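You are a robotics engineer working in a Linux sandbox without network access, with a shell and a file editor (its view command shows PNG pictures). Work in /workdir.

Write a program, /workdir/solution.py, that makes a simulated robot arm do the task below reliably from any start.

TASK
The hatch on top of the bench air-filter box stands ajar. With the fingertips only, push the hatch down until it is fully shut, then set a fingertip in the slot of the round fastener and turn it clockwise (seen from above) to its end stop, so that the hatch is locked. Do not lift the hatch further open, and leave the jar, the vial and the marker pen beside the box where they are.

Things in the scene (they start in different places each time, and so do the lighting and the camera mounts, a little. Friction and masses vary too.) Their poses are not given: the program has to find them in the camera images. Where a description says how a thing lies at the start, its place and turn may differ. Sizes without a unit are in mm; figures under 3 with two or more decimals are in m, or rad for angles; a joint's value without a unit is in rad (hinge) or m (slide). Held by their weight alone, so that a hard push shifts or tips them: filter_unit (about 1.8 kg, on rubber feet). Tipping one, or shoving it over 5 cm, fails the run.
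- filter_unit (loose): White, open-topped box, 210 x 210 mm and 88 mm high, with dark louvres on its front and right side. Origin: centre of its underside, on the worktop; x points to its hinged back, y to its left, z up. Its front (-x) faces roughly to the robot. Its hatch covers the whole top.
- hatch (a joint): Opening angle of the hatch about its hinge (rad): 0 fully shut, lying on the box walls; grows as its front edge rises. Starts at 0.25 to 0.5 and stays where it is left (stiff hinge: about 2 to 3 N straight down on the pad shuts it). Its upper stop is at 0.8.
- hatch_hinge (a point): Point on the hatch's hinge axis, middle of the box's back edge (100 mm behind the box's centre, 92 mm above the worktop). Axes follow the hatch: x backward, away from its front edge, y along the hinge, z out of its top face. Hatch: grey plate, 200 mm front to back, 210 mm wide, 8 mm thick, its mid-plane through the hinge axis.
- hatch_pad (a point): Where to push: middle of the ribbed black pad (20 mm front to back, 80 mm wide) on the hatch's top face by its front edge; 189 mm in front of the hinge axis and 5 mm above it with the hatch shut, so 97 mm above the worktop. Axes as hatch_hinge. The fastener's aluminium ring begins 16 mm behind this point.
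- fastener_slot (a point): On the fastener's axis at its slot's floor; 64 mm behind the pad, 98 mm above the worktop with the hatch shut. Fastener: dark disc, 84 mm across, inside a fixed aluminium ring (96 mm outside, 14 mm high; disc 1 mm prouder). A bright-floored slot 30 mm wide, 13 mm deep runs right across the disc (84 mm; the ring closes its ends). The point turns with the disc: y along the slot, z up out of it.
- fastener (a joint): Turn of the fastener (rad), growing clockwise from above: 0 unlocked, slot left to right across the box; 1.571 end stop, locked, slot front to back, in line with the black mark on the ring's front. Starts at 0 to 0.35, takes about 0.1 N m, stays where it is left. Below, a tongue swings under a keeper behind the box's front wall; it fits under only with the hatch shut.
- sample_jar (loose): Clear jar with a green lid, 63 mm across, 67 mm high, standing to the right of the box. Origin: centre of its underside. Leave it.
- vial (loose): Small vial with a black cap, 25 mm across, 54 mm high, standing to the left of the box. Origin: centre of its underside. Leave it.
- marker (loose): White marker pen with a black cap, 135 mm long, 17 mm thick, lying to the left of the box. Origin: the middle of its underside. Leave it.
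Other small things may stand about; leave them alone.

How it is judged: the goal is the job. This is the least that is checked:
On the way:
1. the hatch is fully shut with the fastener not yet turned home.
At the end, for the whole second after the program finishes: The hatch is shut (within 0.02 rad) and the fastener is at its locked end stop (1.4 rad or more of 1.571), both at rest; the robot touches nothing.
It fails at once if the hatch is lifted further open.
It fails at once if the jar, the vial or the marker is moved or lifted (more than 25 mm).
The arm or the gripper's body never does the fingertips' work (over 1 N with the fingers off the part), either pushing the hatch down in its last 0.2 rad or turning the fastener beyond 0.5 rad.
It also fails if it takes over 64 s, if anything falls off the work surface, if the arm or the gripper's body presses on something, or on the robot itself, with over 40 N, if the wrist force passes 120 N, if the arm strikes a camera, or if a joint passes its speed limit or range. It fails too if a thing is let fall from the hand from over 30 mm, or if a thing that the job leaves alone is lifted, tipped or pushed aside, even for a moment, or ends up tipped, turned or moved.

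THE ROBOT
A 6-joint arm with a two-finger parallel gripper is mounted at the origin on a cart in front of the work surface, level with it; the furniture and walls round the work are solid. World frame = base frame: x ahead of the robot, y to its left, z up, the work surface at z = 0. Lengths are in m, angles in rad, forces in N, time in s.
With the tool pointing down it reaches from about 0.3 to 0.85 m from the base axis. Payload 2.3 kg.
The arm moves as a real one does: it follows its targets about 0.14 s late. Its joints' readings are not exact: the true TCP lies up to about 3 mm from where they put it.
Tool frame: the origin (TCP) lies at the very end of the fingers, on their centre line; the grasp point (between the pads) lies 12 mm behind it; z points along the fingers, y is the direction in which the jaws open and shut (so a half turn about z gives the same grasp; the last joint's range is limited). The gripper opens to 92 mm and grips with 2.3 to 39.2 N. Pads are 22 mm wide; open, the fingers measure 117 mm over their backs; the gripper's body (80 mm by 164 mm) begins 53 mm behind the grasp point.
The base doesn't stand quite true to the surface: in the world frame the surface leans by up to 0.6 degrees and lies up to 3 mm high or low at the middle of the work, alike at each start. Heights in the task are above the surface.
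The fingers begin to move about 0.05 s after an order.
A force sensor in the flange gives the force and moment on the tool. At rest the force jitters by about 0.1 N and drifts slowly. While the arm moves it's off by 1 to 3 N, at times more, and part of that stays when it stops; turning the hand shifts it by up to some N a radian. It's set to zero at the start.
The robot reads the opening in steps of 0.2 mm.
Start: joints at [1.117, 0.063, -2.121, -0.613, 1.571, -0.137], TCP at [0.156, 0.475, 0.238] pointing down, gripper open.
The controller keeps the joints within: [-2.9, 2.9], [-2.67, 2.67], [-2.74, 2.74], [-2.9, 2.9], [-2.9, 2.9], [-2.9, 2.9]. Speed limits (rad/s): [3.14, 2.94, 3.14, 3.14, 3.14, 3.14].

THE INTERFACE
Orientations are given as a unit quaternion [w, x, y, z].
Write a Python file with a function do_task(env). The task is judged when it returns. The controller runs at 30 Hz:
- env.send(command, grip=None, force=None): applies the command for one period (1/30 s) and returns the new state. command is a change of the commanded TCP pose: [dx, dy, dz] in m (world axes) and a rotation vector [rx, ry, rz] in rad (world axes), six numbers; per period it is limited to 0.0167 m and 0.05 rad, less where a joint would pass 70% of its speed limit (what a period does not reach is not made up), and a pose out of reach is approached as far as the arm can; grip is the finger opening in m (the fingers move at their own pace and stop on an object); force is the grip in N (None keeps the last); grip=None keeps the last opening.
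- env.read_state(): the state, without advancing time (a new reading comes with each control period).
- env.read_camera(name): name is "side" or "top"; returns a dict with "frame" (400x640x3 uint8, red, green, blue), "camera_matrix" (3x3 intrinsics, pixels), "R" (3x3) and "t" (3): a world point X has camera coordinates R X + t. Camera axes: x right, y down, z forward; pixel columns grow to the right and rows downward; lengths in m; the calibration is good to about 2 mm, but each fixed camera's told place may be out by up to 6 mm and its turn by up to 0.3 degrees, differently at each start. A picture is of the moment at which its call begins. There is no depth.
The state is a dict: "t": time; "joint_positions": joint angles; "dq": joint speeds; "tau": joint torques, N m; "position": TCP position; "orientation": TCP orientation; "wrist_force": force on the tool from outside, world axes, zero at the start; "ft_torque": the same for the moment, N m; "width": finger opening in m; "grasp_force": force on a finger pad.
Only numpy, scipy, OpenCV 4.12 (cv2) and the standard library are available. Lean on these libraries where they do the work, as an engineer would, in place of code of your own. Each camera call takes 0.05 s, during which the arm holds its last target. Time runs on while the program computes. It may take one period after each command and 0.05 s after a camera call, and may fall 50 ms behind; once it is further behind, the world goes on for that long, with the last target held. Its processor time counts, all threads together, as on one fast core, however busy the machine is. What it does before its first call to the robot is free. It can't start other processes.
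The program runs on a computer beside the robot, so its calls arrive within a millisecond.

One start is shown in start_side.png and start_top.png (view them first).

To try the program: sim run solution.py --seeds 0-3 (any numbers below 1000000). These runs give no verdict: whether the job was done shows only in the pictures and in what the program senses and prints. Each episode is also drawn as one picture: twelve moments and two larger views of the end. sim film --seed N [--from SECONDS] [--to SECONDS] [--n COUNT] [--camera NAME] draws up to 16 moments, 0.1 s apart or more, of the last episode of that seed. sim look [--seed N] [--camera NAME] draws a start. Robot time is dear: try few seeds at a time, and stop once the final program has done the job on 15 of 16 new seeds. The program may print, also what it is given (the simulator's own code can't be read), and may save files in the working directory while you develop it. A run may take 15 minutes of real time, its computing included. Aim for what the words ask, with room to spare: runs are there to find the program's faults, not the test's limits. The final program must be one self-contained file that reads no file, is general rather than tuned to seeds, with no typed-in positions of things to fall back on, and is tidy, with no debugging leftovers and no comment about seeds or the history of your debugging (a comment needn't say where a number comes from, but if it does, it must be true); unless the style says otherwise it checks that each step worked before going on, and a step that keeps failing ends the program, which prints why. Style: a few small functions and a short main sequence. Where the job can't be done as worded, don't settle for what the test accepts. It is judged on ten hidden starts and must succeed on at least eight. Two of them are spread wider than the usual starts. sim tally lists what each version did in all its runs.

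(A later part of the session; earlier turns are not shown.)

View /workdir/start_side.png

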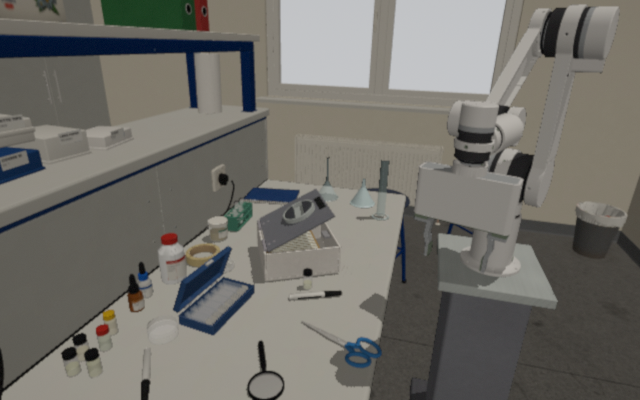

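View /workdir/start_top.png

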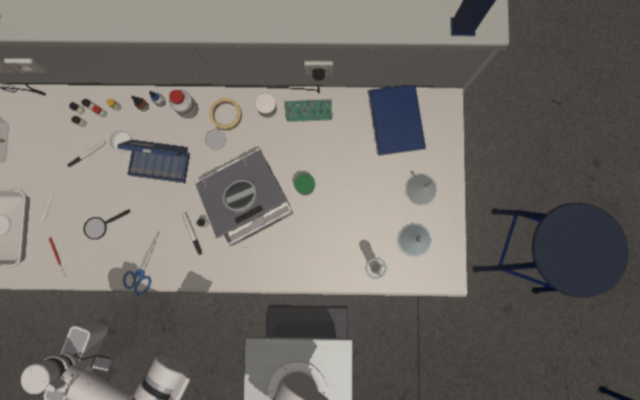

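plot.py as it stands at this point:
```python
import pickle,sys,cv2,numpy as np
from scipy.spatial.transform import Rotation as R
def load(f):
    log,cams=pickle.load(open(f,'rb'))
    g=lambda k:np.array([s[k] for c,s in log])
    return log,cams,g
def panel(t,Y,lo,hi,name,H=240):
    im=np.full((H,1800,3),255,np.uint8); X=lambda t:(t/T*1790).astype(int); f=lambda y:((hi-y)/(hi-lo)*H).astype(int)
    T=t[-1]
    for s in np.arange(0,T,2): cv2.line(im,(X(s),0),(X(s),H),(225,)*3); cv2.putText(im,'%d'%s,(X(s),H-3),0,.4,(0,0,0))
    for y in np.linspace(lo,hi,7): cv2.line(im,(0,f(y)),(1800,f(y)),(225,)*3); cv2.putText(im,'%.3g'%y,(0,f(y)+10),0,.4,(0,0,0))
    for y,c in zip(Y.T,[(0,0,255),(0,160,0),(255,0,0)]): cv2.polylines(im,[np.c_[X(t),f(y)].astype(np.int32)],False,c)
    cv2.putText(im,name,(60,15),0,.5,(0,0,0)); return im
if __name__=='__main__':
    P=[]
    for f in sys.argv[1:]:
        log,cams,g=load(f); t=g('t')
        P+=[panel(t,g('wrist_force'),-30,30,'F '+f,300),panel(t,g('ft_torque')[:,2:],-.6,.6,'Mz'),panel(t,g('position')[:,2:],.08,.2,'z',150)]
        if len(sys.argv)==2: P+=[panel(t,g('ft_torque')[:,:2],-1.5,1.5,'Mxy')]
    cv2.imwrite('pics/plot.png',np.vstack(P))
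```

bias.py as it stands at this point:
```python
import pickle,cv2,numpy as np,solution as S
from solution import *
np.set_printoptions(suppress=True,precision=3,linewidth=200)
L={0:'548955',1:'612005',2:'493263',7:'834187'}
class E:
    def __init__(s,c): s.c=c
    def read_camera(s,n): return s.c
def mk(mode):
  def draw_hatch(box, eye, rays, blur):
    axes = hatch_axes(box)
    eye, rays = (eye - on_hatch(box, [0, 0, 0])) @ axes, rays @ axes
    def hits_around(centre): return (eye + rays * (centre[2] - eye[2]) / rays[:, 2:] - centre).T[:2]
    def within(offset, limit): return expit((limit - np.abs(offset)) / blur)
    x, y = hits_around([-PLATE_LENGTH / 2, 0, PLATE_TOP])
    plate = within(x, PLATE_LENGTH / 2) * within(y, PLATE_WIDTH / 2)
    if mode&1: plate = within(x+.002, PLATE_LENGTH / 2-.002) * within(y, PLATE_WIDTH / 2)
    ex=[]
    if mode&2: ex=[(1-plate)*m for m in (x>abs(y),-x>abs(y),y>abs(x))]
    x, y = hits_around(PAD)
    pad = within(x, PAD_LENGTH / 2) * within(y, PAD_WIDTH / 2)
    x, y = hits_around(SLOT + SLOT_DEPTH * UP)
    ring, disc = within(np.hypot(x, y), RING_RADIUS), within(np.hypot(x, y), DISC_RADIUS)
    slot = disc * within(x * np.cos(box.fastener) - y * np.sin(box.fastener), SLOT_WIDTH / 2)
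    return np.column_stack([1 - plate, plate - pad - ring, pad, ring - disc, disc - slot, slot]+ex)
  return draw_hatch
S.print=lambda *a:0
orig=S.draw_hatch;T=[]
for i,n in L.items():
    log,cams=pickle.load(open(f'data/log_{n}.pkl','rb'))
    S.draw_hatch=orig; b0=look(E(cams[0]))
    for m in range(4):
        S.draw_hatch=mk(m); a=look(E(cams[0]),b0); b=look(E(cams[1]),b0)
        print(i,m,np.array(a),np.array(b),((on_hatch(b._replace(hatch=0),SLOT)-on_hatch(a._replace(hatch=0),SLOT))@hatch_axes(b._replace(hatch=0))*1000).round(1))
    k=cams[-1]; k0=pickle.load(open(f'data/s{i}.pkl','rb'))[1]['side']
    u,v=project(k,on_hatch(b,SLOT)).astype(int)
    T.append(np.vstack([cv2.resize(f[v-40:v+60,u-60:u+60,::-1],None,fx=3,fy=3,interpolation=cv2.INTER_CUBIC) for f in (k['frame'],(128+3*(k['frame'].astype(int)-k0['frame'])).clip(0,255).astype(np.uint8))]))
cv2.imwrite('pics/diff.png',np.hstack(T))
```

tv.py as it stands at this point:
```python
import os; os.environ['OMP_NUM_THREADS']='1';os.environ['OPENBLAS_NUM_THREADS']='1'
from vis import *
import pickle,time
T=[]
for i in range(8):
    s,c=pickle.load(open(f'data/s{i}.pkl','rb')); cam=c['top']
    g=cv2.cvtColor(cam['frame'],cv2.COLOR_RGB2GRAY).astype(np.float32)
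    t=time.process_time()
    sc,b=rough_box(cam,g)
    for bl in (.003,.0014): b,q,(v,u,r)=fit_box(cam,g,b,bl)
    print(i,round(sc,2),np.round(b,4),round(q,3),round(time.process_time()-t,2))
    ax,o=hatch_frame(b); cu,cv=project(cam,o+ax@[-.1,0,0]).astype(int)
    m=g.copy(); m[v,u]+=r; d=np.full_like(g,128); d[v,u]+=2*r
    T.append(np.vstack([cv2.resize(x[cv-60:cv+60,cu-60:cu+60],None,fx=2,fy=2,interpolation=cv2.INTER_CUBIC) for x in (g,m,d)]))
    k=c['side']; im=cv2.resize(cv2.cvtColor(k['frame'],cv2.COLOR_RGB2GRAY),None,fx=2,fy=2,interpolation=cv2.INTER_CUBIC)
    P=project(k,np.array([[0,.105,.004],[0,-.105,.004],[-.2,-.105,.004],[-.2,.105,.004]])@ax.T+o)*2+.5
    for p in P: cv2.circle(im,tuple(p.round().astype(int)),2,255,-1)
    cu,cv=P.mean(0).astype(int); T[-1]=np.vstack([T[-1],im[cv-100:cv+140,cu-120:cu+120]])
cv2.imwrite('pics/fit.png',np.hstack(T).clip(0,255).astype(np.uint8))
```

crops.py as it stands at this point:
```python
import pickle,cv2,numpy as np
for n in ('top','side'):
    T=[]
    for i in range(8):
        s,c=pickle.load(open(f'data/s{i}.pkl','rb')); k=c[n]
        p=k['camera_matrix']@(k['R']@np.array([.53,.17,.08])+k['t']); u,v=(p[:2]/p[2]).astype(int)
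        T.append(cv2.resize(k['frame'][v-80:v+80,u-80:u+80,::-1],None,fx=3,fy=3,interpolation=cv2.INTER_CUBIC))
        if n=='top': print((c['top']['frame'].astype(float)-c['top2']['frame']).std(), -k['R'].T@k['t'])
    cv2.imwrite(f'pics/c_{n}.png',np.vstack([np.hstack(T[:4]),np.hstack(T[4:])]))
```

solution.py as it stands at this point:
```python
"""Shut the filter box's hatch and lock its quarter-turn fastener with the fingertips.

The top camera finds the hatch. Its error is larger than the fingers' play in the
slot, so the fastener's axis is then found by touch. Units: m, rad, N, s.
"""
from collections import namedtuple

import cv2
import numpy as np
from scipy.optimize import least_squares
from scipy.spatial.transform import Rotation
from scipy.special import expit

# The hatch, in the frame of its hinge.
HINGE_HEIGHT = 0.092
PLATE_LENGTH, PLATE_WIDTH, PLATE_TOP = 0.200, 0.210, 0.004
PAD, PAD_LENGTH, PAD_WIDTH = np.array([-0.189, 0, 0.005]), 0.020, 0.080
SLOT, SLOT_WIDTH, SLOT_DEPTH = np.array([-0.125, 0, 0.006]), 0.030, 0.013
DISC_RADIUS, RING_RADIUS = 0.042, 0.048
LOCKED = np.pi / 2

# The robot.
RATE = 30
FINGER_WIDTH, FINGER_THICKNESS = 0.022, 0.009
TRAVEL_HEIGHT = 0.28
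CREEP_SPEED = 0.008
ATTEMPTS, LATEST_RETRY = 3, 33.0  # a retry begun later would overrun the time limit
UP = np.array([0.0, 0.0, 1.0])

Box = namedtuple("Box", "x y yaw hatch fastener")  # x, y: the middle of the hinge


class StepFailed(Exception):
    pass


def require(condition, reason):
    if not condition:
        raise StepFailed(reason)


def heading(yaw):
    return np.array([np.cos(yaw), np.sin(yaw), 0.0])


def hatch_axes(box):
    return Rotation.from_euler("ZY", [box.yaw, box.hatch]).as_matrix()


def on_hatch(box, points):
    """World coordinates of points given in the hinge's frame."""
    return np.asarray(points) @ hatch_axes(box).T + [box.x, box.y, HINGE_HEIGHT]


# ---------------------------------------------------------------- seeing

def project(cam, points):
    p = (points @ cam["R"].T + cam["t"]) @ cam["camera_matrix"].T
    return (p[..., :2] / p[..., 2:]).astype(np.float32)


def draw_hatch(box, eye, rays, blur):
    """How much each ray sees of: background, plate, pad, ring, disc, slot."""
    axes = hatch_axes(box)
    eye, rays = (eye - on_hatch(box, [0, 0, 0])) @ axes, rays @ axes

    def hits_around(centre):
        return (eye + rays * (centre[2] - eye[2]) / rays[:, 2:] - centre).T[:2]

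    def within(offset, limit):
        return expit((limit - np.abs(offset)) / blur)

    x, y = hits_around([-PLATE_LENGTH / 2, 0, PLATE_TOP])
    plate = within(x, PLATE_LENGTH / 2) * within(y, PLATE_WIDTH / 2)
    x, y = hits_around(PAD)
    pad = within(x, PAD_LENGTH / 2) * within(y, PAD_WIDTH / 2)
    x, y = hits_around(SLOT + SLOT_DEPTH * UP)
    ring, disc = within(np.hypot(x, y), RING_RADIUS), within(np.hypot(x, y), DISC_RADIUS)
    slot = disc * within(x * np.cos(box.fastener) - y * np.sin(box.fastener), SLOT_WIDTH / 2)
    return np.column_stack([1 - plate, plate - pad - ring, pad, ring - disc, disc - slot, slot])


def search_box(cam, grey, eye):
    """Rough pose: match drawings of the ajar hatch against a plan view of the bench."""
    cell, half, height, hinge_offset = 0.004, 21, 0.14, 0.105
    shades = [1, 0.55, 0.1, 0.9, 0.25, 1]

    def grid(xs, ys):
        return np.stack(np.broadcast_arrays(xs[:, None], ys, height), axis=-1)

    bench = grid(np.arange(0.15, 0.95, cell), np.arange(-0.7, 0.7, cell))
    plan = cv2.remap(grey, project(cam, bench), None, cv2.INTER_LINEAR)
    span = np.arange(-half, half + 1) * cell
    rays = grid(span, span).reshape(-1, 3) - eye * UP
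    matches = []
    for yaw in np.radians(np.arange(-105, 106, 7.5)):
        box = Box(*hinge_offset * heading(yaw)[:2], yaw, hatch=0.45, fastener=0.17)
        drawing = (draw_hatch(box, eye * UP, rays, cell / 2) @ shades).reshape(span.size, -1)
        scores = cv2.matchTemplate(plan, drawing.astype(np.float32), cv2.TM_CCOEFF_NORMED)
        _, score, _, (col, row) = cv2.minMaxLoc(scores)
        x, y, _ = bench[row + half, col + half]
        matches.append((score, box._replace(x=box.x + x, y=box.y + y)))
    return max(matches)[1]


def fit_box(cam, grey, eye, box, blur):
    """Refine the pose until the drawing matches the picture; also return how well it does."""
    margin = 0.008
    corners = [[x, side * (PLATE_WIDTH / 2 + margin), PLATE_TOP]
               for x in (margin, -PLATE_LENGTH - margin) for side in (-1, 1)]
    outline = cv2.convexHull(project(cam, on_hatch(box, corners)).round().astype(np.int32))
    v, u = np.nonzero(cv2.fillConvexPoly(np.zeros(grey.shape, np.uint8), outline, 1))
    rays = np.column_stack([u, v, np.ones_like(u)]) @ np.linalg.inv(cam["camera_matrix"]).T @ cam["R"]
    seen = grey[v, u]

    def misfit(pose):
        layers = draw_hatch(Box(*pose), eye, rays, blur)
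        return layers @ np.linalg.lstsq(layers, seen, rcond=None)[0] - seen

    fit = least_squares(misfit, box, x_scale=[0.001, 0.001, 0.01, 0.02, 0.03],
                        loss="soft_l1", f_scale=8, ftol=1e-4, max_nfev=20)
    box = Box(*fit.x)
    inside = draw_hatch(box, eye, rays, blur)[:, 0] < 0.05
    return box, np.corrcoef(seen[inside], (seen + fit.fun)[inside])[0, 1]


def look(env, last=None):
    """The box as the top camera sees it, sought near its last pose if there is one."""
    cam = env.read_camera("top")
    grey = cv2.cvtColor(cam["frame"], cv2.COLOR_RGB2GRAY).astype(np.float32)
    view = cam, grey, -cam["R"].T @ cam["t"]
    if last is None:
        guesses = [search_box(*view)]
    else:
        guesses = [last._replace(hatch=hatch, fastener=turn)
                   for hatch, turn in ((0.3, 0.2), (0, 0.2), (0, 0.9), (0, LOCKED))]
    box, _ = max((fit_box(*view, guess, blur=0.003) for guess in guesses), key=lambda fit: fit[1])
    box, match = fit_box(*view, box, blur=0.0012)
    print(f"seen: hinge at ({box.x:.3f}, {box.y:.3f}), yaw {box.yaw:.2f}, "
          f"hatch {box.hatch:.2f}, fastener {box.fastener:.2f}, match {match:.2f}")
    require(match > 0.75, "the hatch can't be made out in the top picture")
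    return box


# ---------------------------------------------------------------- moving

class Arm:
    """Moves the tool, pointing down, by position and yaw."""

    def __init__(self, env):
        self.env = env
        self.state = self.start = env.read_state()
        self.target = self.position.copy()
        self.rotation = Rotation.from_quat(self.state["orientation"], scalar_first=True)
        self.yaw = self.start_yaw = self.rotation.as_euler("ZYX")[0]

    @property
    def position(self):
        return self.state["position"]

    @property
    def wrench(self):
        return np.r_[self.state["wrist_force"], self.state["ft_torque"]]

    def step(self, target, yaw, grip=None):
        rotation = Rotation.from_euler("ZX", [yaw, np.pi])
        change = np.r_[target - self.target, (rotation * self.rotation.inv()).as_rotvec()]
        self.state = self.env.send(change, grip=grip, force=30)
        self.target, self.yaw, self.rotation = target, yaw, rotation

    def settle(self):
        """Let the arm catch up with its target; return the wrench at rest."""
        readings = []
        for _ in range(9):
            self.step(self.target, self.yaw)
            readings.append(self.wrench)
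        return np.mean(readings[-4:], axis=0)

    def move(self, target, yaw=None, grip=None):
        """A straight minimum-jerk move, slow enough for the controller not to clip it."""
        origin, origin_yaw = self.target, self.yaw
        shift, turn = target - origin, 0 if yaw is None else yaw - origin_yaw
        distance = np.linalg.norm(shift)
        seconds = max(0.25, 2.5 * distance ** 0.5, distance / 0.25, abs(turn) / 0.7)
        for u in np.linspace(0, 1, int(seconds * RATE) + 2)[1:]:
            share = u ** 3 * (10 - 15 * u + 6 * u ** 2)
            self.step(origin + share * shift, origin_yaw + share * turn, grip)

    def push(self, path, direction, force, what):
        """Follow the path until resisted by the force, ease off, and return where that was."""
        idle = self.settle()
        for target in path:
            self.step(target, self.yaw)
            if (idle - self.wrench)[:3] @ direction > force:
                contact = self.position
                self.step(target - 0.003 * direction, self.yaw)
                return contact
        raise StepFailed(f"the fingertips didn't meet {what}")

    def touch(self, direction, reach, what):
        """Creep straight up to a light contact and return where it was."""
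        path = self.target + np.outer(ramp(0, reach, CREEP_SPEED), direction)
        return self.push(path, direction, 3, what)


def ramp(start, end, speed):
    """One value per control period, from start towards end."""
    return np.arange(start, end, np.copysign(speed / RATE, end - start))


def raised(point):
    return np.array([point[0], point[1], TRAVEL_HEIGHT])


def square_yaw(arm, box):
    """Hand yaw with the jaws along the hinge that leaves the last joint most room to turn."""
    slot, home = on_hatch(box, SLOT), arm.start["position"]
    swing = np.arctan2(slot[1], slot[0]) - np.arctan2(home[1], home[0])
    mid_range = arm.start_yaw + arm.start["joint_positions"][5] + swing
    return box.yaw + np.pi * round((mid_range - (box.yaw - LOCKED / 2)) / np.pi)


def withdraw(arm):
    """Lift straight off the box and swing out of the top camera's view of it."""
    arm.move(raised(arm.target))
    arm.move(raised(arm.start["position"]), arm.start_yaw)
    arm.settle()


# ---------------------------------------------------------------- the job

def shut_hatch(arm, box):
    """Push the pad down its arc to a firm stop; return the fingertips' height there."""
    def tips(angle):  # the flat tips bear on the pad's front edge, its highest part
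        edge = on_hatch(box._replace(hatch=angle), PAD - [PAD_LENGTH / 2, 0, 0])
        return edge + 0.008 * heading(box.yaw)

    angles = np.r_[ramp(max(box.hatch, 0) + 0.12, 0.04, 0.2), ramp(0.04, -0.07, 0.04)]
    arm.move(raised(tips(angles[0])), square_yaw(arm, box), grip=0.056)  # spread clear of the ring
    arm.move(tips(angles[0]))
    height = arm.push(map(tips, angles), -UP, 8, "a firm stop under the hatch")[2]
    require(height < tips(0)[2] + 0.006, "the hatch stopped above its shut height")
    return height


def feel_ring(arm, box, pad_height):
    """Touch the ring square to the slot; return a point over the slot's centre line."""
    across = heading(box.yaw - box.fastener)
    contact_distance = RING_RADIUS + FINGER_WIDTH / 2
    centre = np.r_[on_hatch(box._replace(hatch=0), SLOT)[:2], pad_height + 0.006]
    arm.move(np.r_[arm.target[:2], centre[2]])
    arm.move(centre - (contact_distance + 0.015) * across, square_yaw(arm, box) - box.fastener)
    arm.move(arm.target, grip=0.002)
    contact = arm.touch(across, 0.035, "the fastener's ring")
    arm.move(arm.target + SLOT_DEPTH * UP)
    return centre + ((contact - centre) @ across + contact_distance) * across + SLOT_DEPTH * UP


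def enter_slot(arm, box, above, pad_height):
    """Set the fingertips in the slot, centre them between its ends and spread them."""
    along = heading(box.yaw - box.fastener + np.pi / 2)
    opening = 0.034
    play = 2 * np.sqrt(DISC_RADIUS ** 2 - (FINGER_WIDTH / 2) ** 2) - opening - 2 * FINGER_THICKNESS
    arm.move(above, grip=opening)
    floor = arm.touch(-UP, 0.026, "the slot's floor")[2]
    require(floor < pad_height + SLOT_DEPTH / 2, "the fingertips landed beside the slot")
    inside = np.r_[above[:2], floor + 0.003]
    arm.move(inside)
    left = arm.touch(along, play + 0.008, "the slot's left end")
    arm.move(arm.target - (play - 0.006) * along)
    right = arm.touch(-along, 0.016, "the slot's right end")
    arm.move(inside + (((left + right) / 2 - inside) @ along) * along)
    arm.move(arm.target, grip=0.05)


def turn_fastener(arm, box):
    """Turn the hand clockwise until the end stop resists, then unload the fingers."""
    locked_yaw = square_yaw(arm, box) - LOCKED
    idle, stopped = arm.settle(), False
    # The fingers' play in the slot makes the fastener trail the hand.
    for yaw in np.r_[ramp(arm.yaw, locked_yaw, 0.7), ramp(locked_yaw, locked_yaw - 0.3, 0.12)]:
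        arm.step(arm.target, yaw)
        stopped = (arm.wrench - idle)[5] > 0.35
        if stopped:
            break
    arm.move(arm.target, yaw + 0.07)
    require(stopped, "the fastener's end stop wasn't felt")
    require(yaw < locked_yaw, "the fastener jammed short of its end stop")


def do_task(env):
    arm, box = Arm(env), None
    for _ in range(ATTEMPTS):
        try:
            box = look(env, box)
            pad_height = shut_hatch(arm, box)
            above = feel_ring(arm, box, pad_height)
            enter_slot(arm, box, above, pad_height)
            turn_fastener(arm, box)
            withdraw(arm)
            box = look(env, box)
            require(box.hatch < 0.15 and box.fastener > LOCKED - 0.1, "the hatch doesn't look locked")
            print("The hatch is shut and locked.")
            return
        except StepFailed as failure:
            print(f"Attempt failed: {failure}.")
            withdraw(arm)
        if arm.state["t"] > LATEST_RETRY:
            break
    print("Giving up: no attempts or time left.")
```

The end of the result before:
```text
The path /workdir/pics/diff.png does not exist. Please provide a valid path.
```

```bash
cd /workdir; sed -i 's/^S.print=lambda \*a:0/S.print=lambda *a:0; S.require=lambda *a:0/' bias.py; cat >> bias.py <<'E'
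log,cams=pickle.load(open('data/log_548955.pkl','rb'))
for m in (0,1):
  S.draw_hatch=mk(m); b0=look(E(cams[0]))
  for cam in cams[:2]:
    g=cv2.cvtColor(cam["frame"], cv2.COLOR_RGB2GRAY).astype(np.float32)
    for h,f in ((0.3, 0.2), (0, 0.2), (0, 0.9), (0, LOCKED)):
        b,q=fit_box(cam,g,-cam['R'].T@cam['t'],b0._replace(hatch=h,fastener=f),.003); print(m,h,f,np.array(b),q)
E
python3 bias.py
```

View /workdir/pics/diff.png

```text
0 0 [0.65  0.019 0.193 0.506 0.198] [0.652 0.019 0.175 0.029 1.562] [2.3 1.2 0. ]
0 1 [0.654 0.019 0.189 0.465 1.754] [ 0.654  0.019  0.175 -0.02   1.562] [-0.8  2.   0. ]
0 2 [0.653 0.021 0.186 0.257 1.62 ] [ 0.654  0.021  0.187 -0.034 -1.569] [ 0.4 -0.4  0. ]
0 3 [0.657 0.022 0.183 0.192 1.62 ] [ 0.654  0.021  0.187 -0.065 -1.569] [-2.7 -0.9  0. ]
1 0 [0.601 0.188 0.305 0.313 0.14 ] [ 0.603  0.188  0.305  0.074 -1.576] [ 1.2 -0.7  0. ]
1 1 [0.605 0.19  0.298 0.255 0.131] [0.605 0.189 0.298 0.004 1.566] [-0.2 -0.4  0. ]
1 2 [0.602 0.19  0.311 0.309 0.149] [ 0.603  0.19   0.311  0.061 -1.572] [ 1.6 -0.8  0. ]
1 3 [0.605 0.191 0.304 0.255 0.139] [ 0.606  0.191  0.3   -0.029 -1.575] [ 0.7 -0.   0. ]
2 0 [ 0.56  -0.182 -0.428  0.53   0.249] [ 0.565 -0.185 -0.432 -0.027  1.558] [5.6 0.  0. ]
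2 1 [ 0.563 -0.183 -0.428  0.501  0.244] [ 0.565 -0.185 -0.433 -0.03   1.558] [ 3.  -0.1  0. ]
2 2 [ 0.563 -0.181 -0.428  0.181  0.267] [ 0.566 -0.183 -0.42  -0.014  1.572] [ 3.3 -1.7  0. ]
2 3 [ 0.567 -0.182 -0.431  0.069  0.251] [ 0.566 -0.183 -0.421 -0.024  1.57 ] [-0.7 -2.3  0. ]
7 0 [ 0.673 -0.097 -0.778  0.517  0.285] [ 0.676 -0.101 -0.785 -0.002  1.552] [4.2 0.5 0. ]
7 1 [ 0.675 -0.099 -0.782  0.484  0.278] [ 0.676 -0.101 -0.789 -0.024 -1.59 ] [1.8 0.3 0. ]
7 2 [ 0.676 -0.097 -0.767  0.508  0.3  ] [ 0.678 -0.1   -0.774 -0.027 -1.57 ] [3.7 0.5 0. ]
7 3 [ 0.678 -0.099 -0.771  0.473 -2.85 ] [ 0.678 -0.1   -0.777 -0.039  1.57 ] [0.8 0.1 0. ]
0 0.3 0.2 [0.65  0.018 0.186 0.5   0.19 ] 0.9273086170415278
0 0 0.2 [ 0.653  0.016  0.194  0.287 -1.468] 0.32122850435693834
0 0 0.9 [0.653 0.016 0.194 0.287 1.677] 0.3212677351084093
0 0 1.5707963267948966 [ 0.653  0.016  0.193  0.289 -1.461] 0.31826542187162576
0 0.3 0.2 [ 0.652  0.011  0.157  0.073 -0.006] 0.5634985368307469
0 0 0.2 [ 0.654  0.018  0.17  -0.057 -1.586] 0.9568940645712105
0 0 0.9 [ 0.654  0.018  0.17  -0.058  1.555] 0.9569035382779049
0 0 1.5707963267948966 [ 0.654  0.018  0.169 -0.057  1.555] 0.9567950975067585
1 0.3 0.2 [0.652 0.018 0.186 0.477 0.187] 0.9243583505613084
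1 0 0.2 [ 0.656  0.017  0.192  0.234 -1.485] 0.327081610694406
1 0 0.9 [ 0.656  0.017  0.192  0.235 -1.477] 0.32663465002966957
1 0 1.5707963267948966 [0.656 0.017 0.193 0.231 1.661] 0.33158910389223606
1 0.3 0.2 [ 0.654  0.01   0.147  0.022 -0.03 ] 0.561995239703792
1 0 0.2 [ 0.654  0.018  0.168 -0.051 -1.588] 0.9574406886042754
1 0 0.9 [ 0.654  0.018  0.169 -0.051  1.555] 0.9572464994616121
1 0 1.5707963267948966 [ 0.654  0.018  0.169 -0.051  1.554] 0.9573591817956043
```

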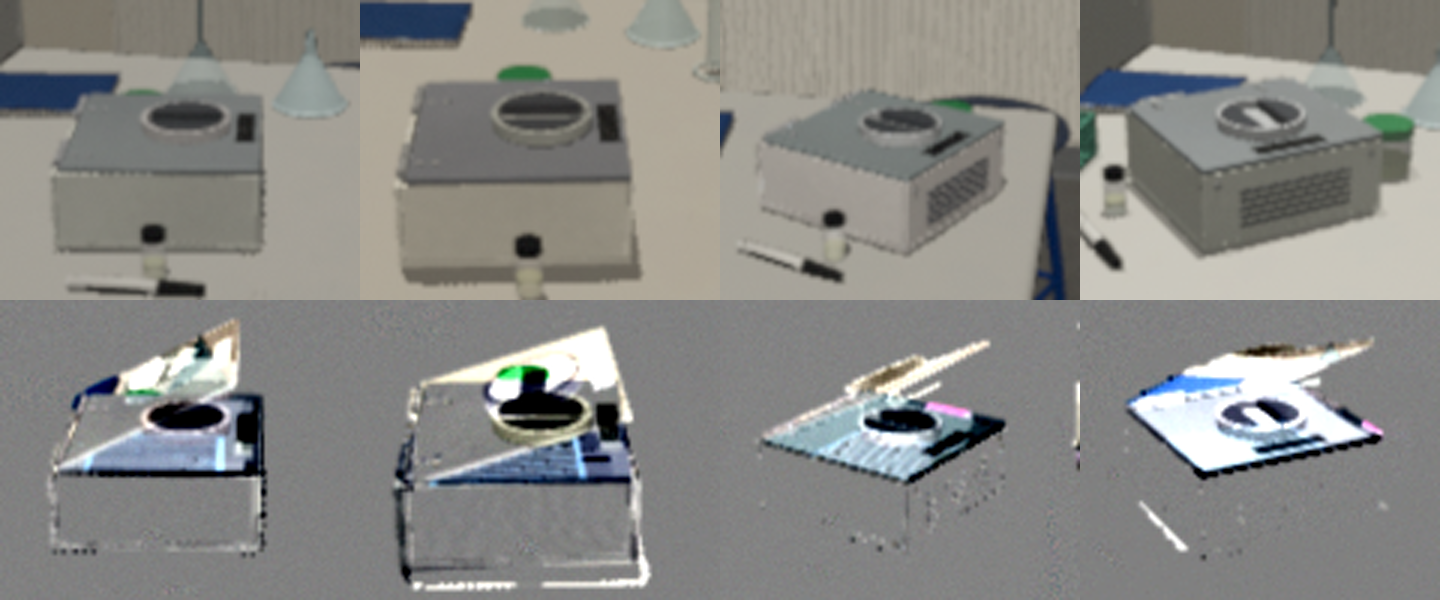

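```bash
cd /workdir; python3 - <<'E'
s=open('solution.py').read()
def rep(a,b):
    global s
    assert s.count(a)==1,a
    s=s.replace(a,b)
rep('''    x, y = hits_around([-PLATE_LENGTH / 2, 0, PLATE_TOP])
    plate = within(x, PLATE_LENGTH / 2) * within(y, PLATE_WIDTH / 2)
''','''    x, y = hits_around([-(PLATE_LENGTH + HINGE_RADIUS) / 2, 0, PLATE_TOP])
    plate = within(x, (PLATE_LENGTH - HINGE_RADIUS) / 2) * within(y, PLATE_WIDTH / 2)
''')
rep('HINGE_HEIGHT = 0.092','HINGE_HEIGHT, HINGE_RADIUS = 0.092, 0.004')
rep('''    def misfit(pose):
        layers = draw_hatch(Box(*pose), eye, rays, blur)''','''    def misfit(change):
        layers = draw_hatch(Box(*(box + change)), eye, rays, blur)''')
rep('''least_squares(misfit, box, x_scale=[0.001, 0.001, 0.01, 0.02, 0.03],''','''least_squares(misfit, np.zeros(5), x_scale=[0.003, 0.003, 0.03, 0.05, 0.1],''')
rep('''    box = Box(*fit.x)
    inside = draw_hatch(box, eye, rays, blur)[:, 0] < 0.05
    return box, np.corrcoef''','''    found = Box(*(box + fit.x))
    # The slot looks the same after half a turn.
    found = found._replace(fastener=(found.fastener + np.pi / 4) % np.pi - np.pi / 4)
    inside = draw_hatch(found, eye, rays, blur)[:, 0] < 0.05
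    return found, np.corrcoef''')
rep('((0.3, 0.2), (0, 0.2), (0, 0.9), (0, LOCKED))','((0.45, 0.2), (0.3, 0.2), (0, 0.4), (0, 1.3))')
rep('''    arm.move(np.r_[arm.target[:2], centre[2]])
    arm.move(centre - (contact_distance + 0.015) * across, square_yaw(arm, box) - box.fastener)
    arm.move(arm.target, grip=0.002)
    contact = arm.touch(across, 0.035, "the fastener's ring")
    arm.move(arm.target + SLOT_DEPTH * UP)
    return centre + ((contact - centre) @ across + contact_distance) * across + SLOT_DEPTH * UP
''','''    outside, hop = centre - (contact_distance + 0.014) * across, SLOT_DEPTH * UP
    arm.move(np.r_[arm.target[:2], centre[2]] + hop)
    arm.move(outside + hop, square_yaw(arm, box) - box.fastener, grip=0.002)
    arm.move(outside)
    contact = arm.touch(across, 0.035, "the fastener's ring")
    arm.move(arm.target - 0.002 * across)
    arm.move(arm.target + hop)
    return centre + ((contact - centre) @ across + contact_distance) * across + hop
''')
s=s[:s.index('def do_task')]+'''def looks_locked(box):
    """The tongue only turns home under a shut hatch, so the slot is the finer of the two signs."""
    return box.hatch < 0.15 and box.fastener > LOCKED - 0.1


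def do_task(env):
    arm, box = Arm(env), None
    for attempt in range(ATTEMPTS + 1):
        try:
            box = look(env, box)
            if looks_locked(box):
                print("The hatch is shut and locked.")
                return
            if attempt == ATTEMPTS or arm.state["t"] > LATEST_RETRY:
                break
            pad_height = shut_hatch(arm, box)
            above = feel_ring(arm, box, pad_height)
            enter_slot(arm, box, above, pad_height)
            turn_fastener(arm, box)
        except StepFailed as failure:
            print(f"Step failed: {failure}.")
        withdraw(arm)
    print("Giving up: the hatch hasn't been seen locked, and attempts or time have run out.")
'''
open('solution.py','w').write(s)
E
cat > stress.py <<'E'
import os; os.environ['OPENBLAS_NUM_THREADS']='1'
import pickle,cv2,numpy as np,solution as S
from solution import *
np.set_printoptions(suppress=True,precision=3,linewidth=200)
class E:
    def __init__(s,c): s.c=c
    def read_camera(s,n): return s.c
rng=np.random.default_rng(0); bad=0;n=0;errs=[]
for i in range(8):
    cam=pickle.load(open(f'data/s{i}.pkl','rb'))[1]['top']
    S.print=print; b=look(E(cam)); S.print=lambda *a:0
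    r=look(E(cam),b); print('   relook',np.array(r)-b)
    for k in range(20):
        a=rng.uniform(-1.5,1.5)-b.yaw; Rz=Rotation.from_euler('Z',a).as_matrix()
        c=on_hatch(b,SLOT)*[1,1,0]; d=np.array([rng.uniform(.38,.7),rng.uniform(-.4,.4),0])-Rz@c
        f=(cam['frame']/255)**rng.uniform(.7,1.4)*255*rng.uniform(.4,1.6)+rng.normal(0,2,cam['frame'].shape)
        k2=dict(cam,R=cam['R']@Rz.T,t=cam['t']-cam['R']@Rz.T@d,frame=f.clip(0,255).astype(np.uint8))
        h=Rz@[b.x,b.y,0]+d;n+=1
        try: errs.append(np.array(look(E(k2)))-[h[0],h[1],b.yaw+a,b.hatch,b.fastener])
        except StepFailed: bad+=1; print('fail',i,k)
print(n,bad,np.abs(errs).max(0))
E
python3 stress.py; sim tally
```

```bash
cd /workdir; cat > tail2.txt <<'E'

_look=look
def look(env,last=None):
    b=_look(env,last)
    if last is None:
        d=0.008*heading(b.yaw+(0 if b.y<-.15 else np.pi if b.y<0 else np.pi/2)); print('injected',d.round(4))
        b=b._replace(x=b.x+d[0],y=b.y+d[1])
    return b
_turn=turn_fastener
def turn_fastener(arm,box):
    b=box._replace(hatch=0); print('touch - seen, box axes, mm',((arm.target-on_hatch(b,SLOT))@hatch_axes(b)*1000).round(1),'track',((arm.target-arm.position)*1000).round(1))
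    _turn(arm,box); print('stop',round(arm.yaw-.07-square_yaw(arm,box)+LOCKED,3),'q6',arm.state['joint_positions'][5].round(2))
_push=Arm.push
def push(s,path,d,f,what):
    p0=s.target; c=_push(s,path,d,f,what); print(' ',what,'travel %.1f z %.1f'%((c-p0)@d*1000,c[2]*1000)); return c
Arm.push=push
E
cat solution.py tail2.txt tail.txt > dev.py; sim run dev.py --seeds 3-5 | tee out.txt; python3 plot.py $(grep -o 'data/log.*pkl' out.txt)
```

View /workdir/pics/plot.png

```text
seen: hinge at (0.652, 0.020), yaw 0.19, hatch 0.48, fastener 0.20, match 0.93
   relook [ 0.    -0.    -0.    -0.002 -0.001]
seen: hinge at (0.605, 0.190), yaw 0.30, hatch 0.26, fastener 0.13, match 0.95
   relook [ 0.  0.  0. -0.  0.]
seen: hinge at (0.563, -0.183), yaw -0.43, hatch 0.50, fastener 0.24, match 0.92
   relook [-0.     0.     0.     0.002  0.   ]
seen: hinge at (0.575, -0.228), yaw 0.22, hatch 0.28, fastener 0.24, match 0.96
   relook [-0.     0.    -0.     0.001  0.   ]
seen: hinge at (0.705, -0.037), yaw 0.02, hatch 0.48, fastener 0.33, match 0.91
   relook [ 0.    -0.    -0.    -0.001 -0.   ]
seen: hinge at (0.587, 0.031), yaw -0.33, hatch 0.32, fastener 0.16, match 0.95
   relook [ 0.    -0.    -0.    -0.001 -0.   ]
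seen: hinge at (0.652, -0.100), yaw -0.36, hatch 0.21, fastener 0.07, match 0.95
   relook [ 0.    -0.    -0.    -0.001  0.   ]
seen: hinge at (0.675, -0.099), yaw -0.78, hatch 0.48, fastener 0.28, match 0.92
   relook [-0.     0.     0.     0.006  0.002]
160 0 [0.002 0.001 0.004 0.024 0.027]
version 1, grab.py: 8 runs, on seeds 0-7; peak wrist force 0 N, highest fall 0 mm, largest shift of a thing to be left alone 0 mm
version 2, peek.py: 1 runs, on seeds 0; peak wrist force 0 N, highest fall 0 mm, largest shift of a thing to be left alone 0 mm
version 3, dev.py: 1 runs, on seeds 0; peak wrist force 27 N, highest fall 0 mm, largest shift of a thing to be left alone 0 mm
version 4, dev.py: 3 runs, on seeds 1-2,7; peak wrist force 21 N, highest fall 0 mm, largest shift of a thing to be left alone 0 mm
The program as it stands hasn't run.
```

```text
seed 3: ran (30.88 s, 0.33 s of it while the program computed)
  peaks (forces smoothed over 0.04 s; joint_speed as a share of its limit): {'wrist_N': 14.62, 'joint_speed': 0.49}
  printed:
    seen: hinge at (0.575, -0.228), yaw 0.22, hatch 0.28, fastener 0.24, match 0.96
    injected [0.0078 0.0017 0.    ]
      a firm stop under the hatch travel 80.6 z 94.0
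      the fastener's ring travel 6.3 z 100.7
      the slot's floor travel 16.7 z 96.3
      the slot's left end travel 20.4 z 100.2
      the slot's right end travel 7.7 z 100.0
    touch - seen, box axes, mm [-6.5  5.7  1.3] track [-0.  -0.5 -0.8]
    stop -0.172 q6 0.85
    seen: hinge at (0.574, -0.228), yaw 0.21, hatch 0.04, fastener 1.58, match 0.98
    The hatch is shut and locked.
    data/log_593808.pkl
seed 4: ran (34.26 s, 0.38 s of it while the program computed)
  peaks (forces smoothed over 0.04 s; joint_speed as a share of its limit): {'wrist_N': 15.14, 'joint_speed': 0.38}
  printed:
    seen: hinge at (0.705, -0.037), yaw 0.02, hatch 0.48, fastener 0.33, match 0.91
    injected [-0.008  -0.0002  0.    ]
      a firm stop under the hatch travel 114.3 z 93.5
      the fastener's ring travel 28.7 z 100.2
      the slot's floor travel 16.5 z 96.1
      the slot's left end travel 21.4 z 99.9
      the slot's right end travel 7.5 z 99.9
    touch - seen, box axes, mm [15.5 -0.1  1.1] track [-0.2 -0.4 -0.8]
    stop -0.152 q6 1.48
    seen: hinge at (0.707, -0.038), yaw 0.02, hatch -0.06, fastener 1.57, match 0.99
    The hatch is shut and locked.
    data/log_576663.pkl
seed 5: ran (31.01 s, 0.39 s of it while the program computed)
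  peaks (forces smoothed over 0.04 s; joint_speed as a share of its limit): {'wrist_N': 19.03, 'joint_speed': 0.39}
  printed:
    seen: hinge at (0.587, 0.031), yaw -0.33, hatch 0.32, fastener 0.16, match 0.95
    injected [0.0026 0.0076 0.    ]
      a firm stop under the hatch travel 89.5 z 92.0
      the fastener's ring travel 14.8 z 98.7
      the slot's floor travel 16.4 z 94.6
      the slot's left end travel 11.4 z 98.3
      the slot's right end travel 7.8 z 98.5
    touch - seen, box axes, mm [-0.  -5.2 -0.4] track [-0.4 -0.3 -0.7]
    stop -0.144 q6 2.02
    seen: hinge at (0.588, 0.030), yaw -0.33, hatch 0.02, fastener 1.56, match 0.98
    The hatch is shut and locked.
    data/log_584705.pkl
seed 3 drawn, picture: /workdir/pics/film_16_3.png
seed 4 drawn, picture: /workdir/pics/film_16_4.png
seed 5 drawn, picture: /workdir/pics/film_16_5.png
3 run
```

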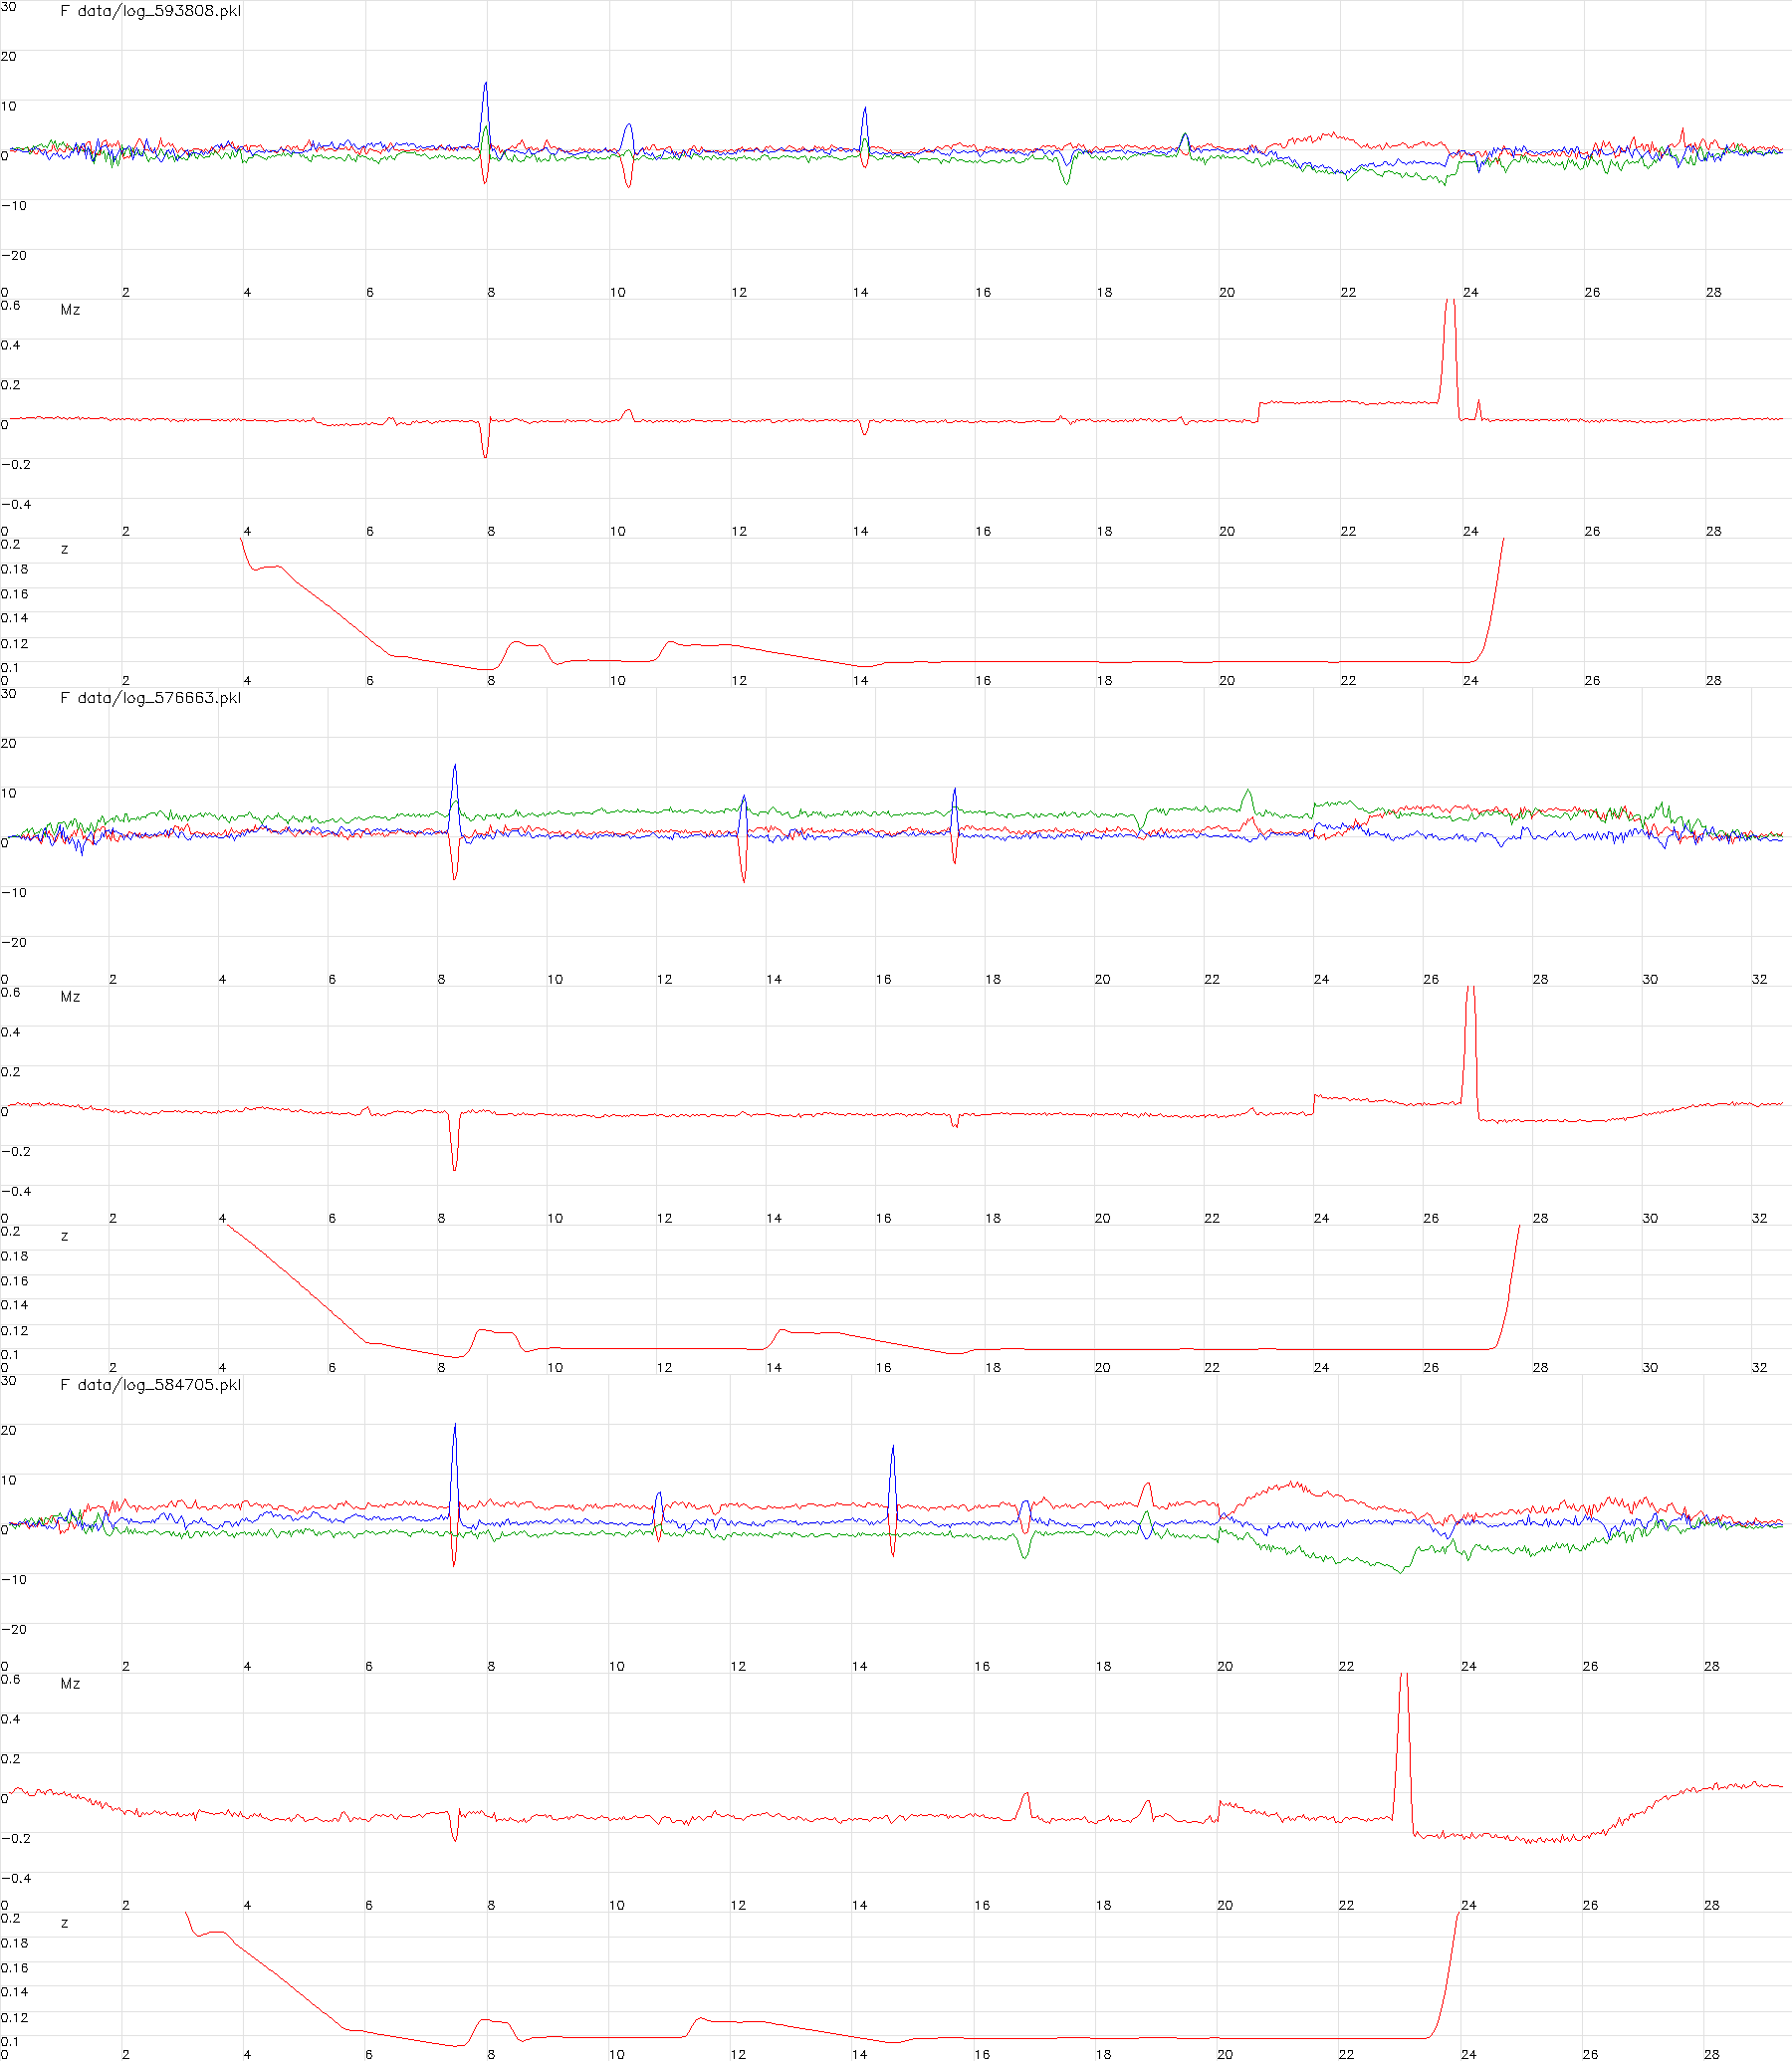

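```bash
cd /workdir; sed -i 's/arm.move(arm.target, yaw + 0.07)/arm.move(arm.target, yaw + 0.11)/; s/max(box.hatch, 0) + 0.12/max(box.hatch, 0) + 0.15/; s/3, 33.0  # a retry begun later would overrun/3, 32.0  # a retry begun later could overrun/' solution.py; sim run solution.py --seeds 100-103
cat > ends.py <<'E'
import sys,glob,cv2,numpy as np
T=[]
for s in range(int(sys.argv[1]),int(sys.argv[2])+1):
    im=cv2.imread(sorted(glob.glob(f'pics/film_*_{s}.png'))[-1])
    t=np.vstack([cv2.resize(im[790:1020,130:450],(480,345)),cv2.resize(im[870:1020,800:1000],(480,360))]); cv2.putText(t,str(s),(5,335),0,.8,(0,0,255),2); T.append(t)
cv2.imwrite('pics/ends.png',np.vstack([np.hstack(T[i:i+4]) for i in range(0,len(T),4)]))
E
python3 ends.py 100 103
```

View /workdir/pics/ends.png

```text
seed 100: ran (33.81 s, 0.28 s of it while the program computed)
  peaks (forces smoothed over 0.04 s; joint_speed as a share of its limit): {'wrist_N': 17.2, 'joint_speed': 0.32}
  printed:
    seen: hinge at (0.690, 0.115), yaw 0.21, hatch 0.51, fastener 0.18, match 0.88
    seen: hinge at (0.695, 0.115), yaw 0.20, hatch -0.05, fastener 1.56, match 0.96
    The hatch is shut and locked.
seed 101: ran (35.16 s, 0.42 s of it while the program computed)
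  peaks (forces smoothed over 0.04 s; joint_speed as a share of its limit): {'wrist_N': 13.01, 'joint_speed': 0.38}
  printed:
    seen: hinge at (0.659, -0.090), yaw -0.04, hatch 0.53, fastener 0.13, match 0.95
    seen: hinge at (0.679, -0.089), yaw -0.03, hatch -0.04, fastener 1.58, match 0.98
    The hatch is shut and locked.
seed 102: ran (31.87 s, 0.31 s of it while the program computed)
  peaks (forces smoothed over 0.04 s; joint_speed as a share of its limit): {'wrist_N': 15.74, 'joint_speed': 0.39}
  printed:
    seen: hinge at (0.665, -0.136), yaw -0.15, hatch 0.48, fastener 0.06, match 0.91
    seen: hinge at (0.667, -0.137), yaw -0.16, hatch -0.02, fastener 1.56, match 0.96
    The hatch is shut and locked.
seed 103: ran (31.02 s, 0.26 s of it while the program computed)
  peaks (forces smoothed over 0.04 s; joint_speed as a share of its limit): {'wrist_N': 17.49, 'joint_speed': 0.43}
  printed:
    seen: hinge at (0.630, -0.218), yaw -0.20, hatch 0.27, fastener 0.02, match 0.95
    seen: hinge at (0.630, -0.218), yaw -0.20, hatch -0.04, fastener 1.57, match 0.99
    The hatch is shut and locked.
seed 100 drawn, picture: /workdir/pics/film_20_100.png
seed 101 drawn, picture: /workdir/pics/film_20_101.png
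seed 102 drawn, picture: /workdir/pics/film_20_102.png
seed 103 drawn, picture: /workdir/pics/film_20_103.png
4 run
```

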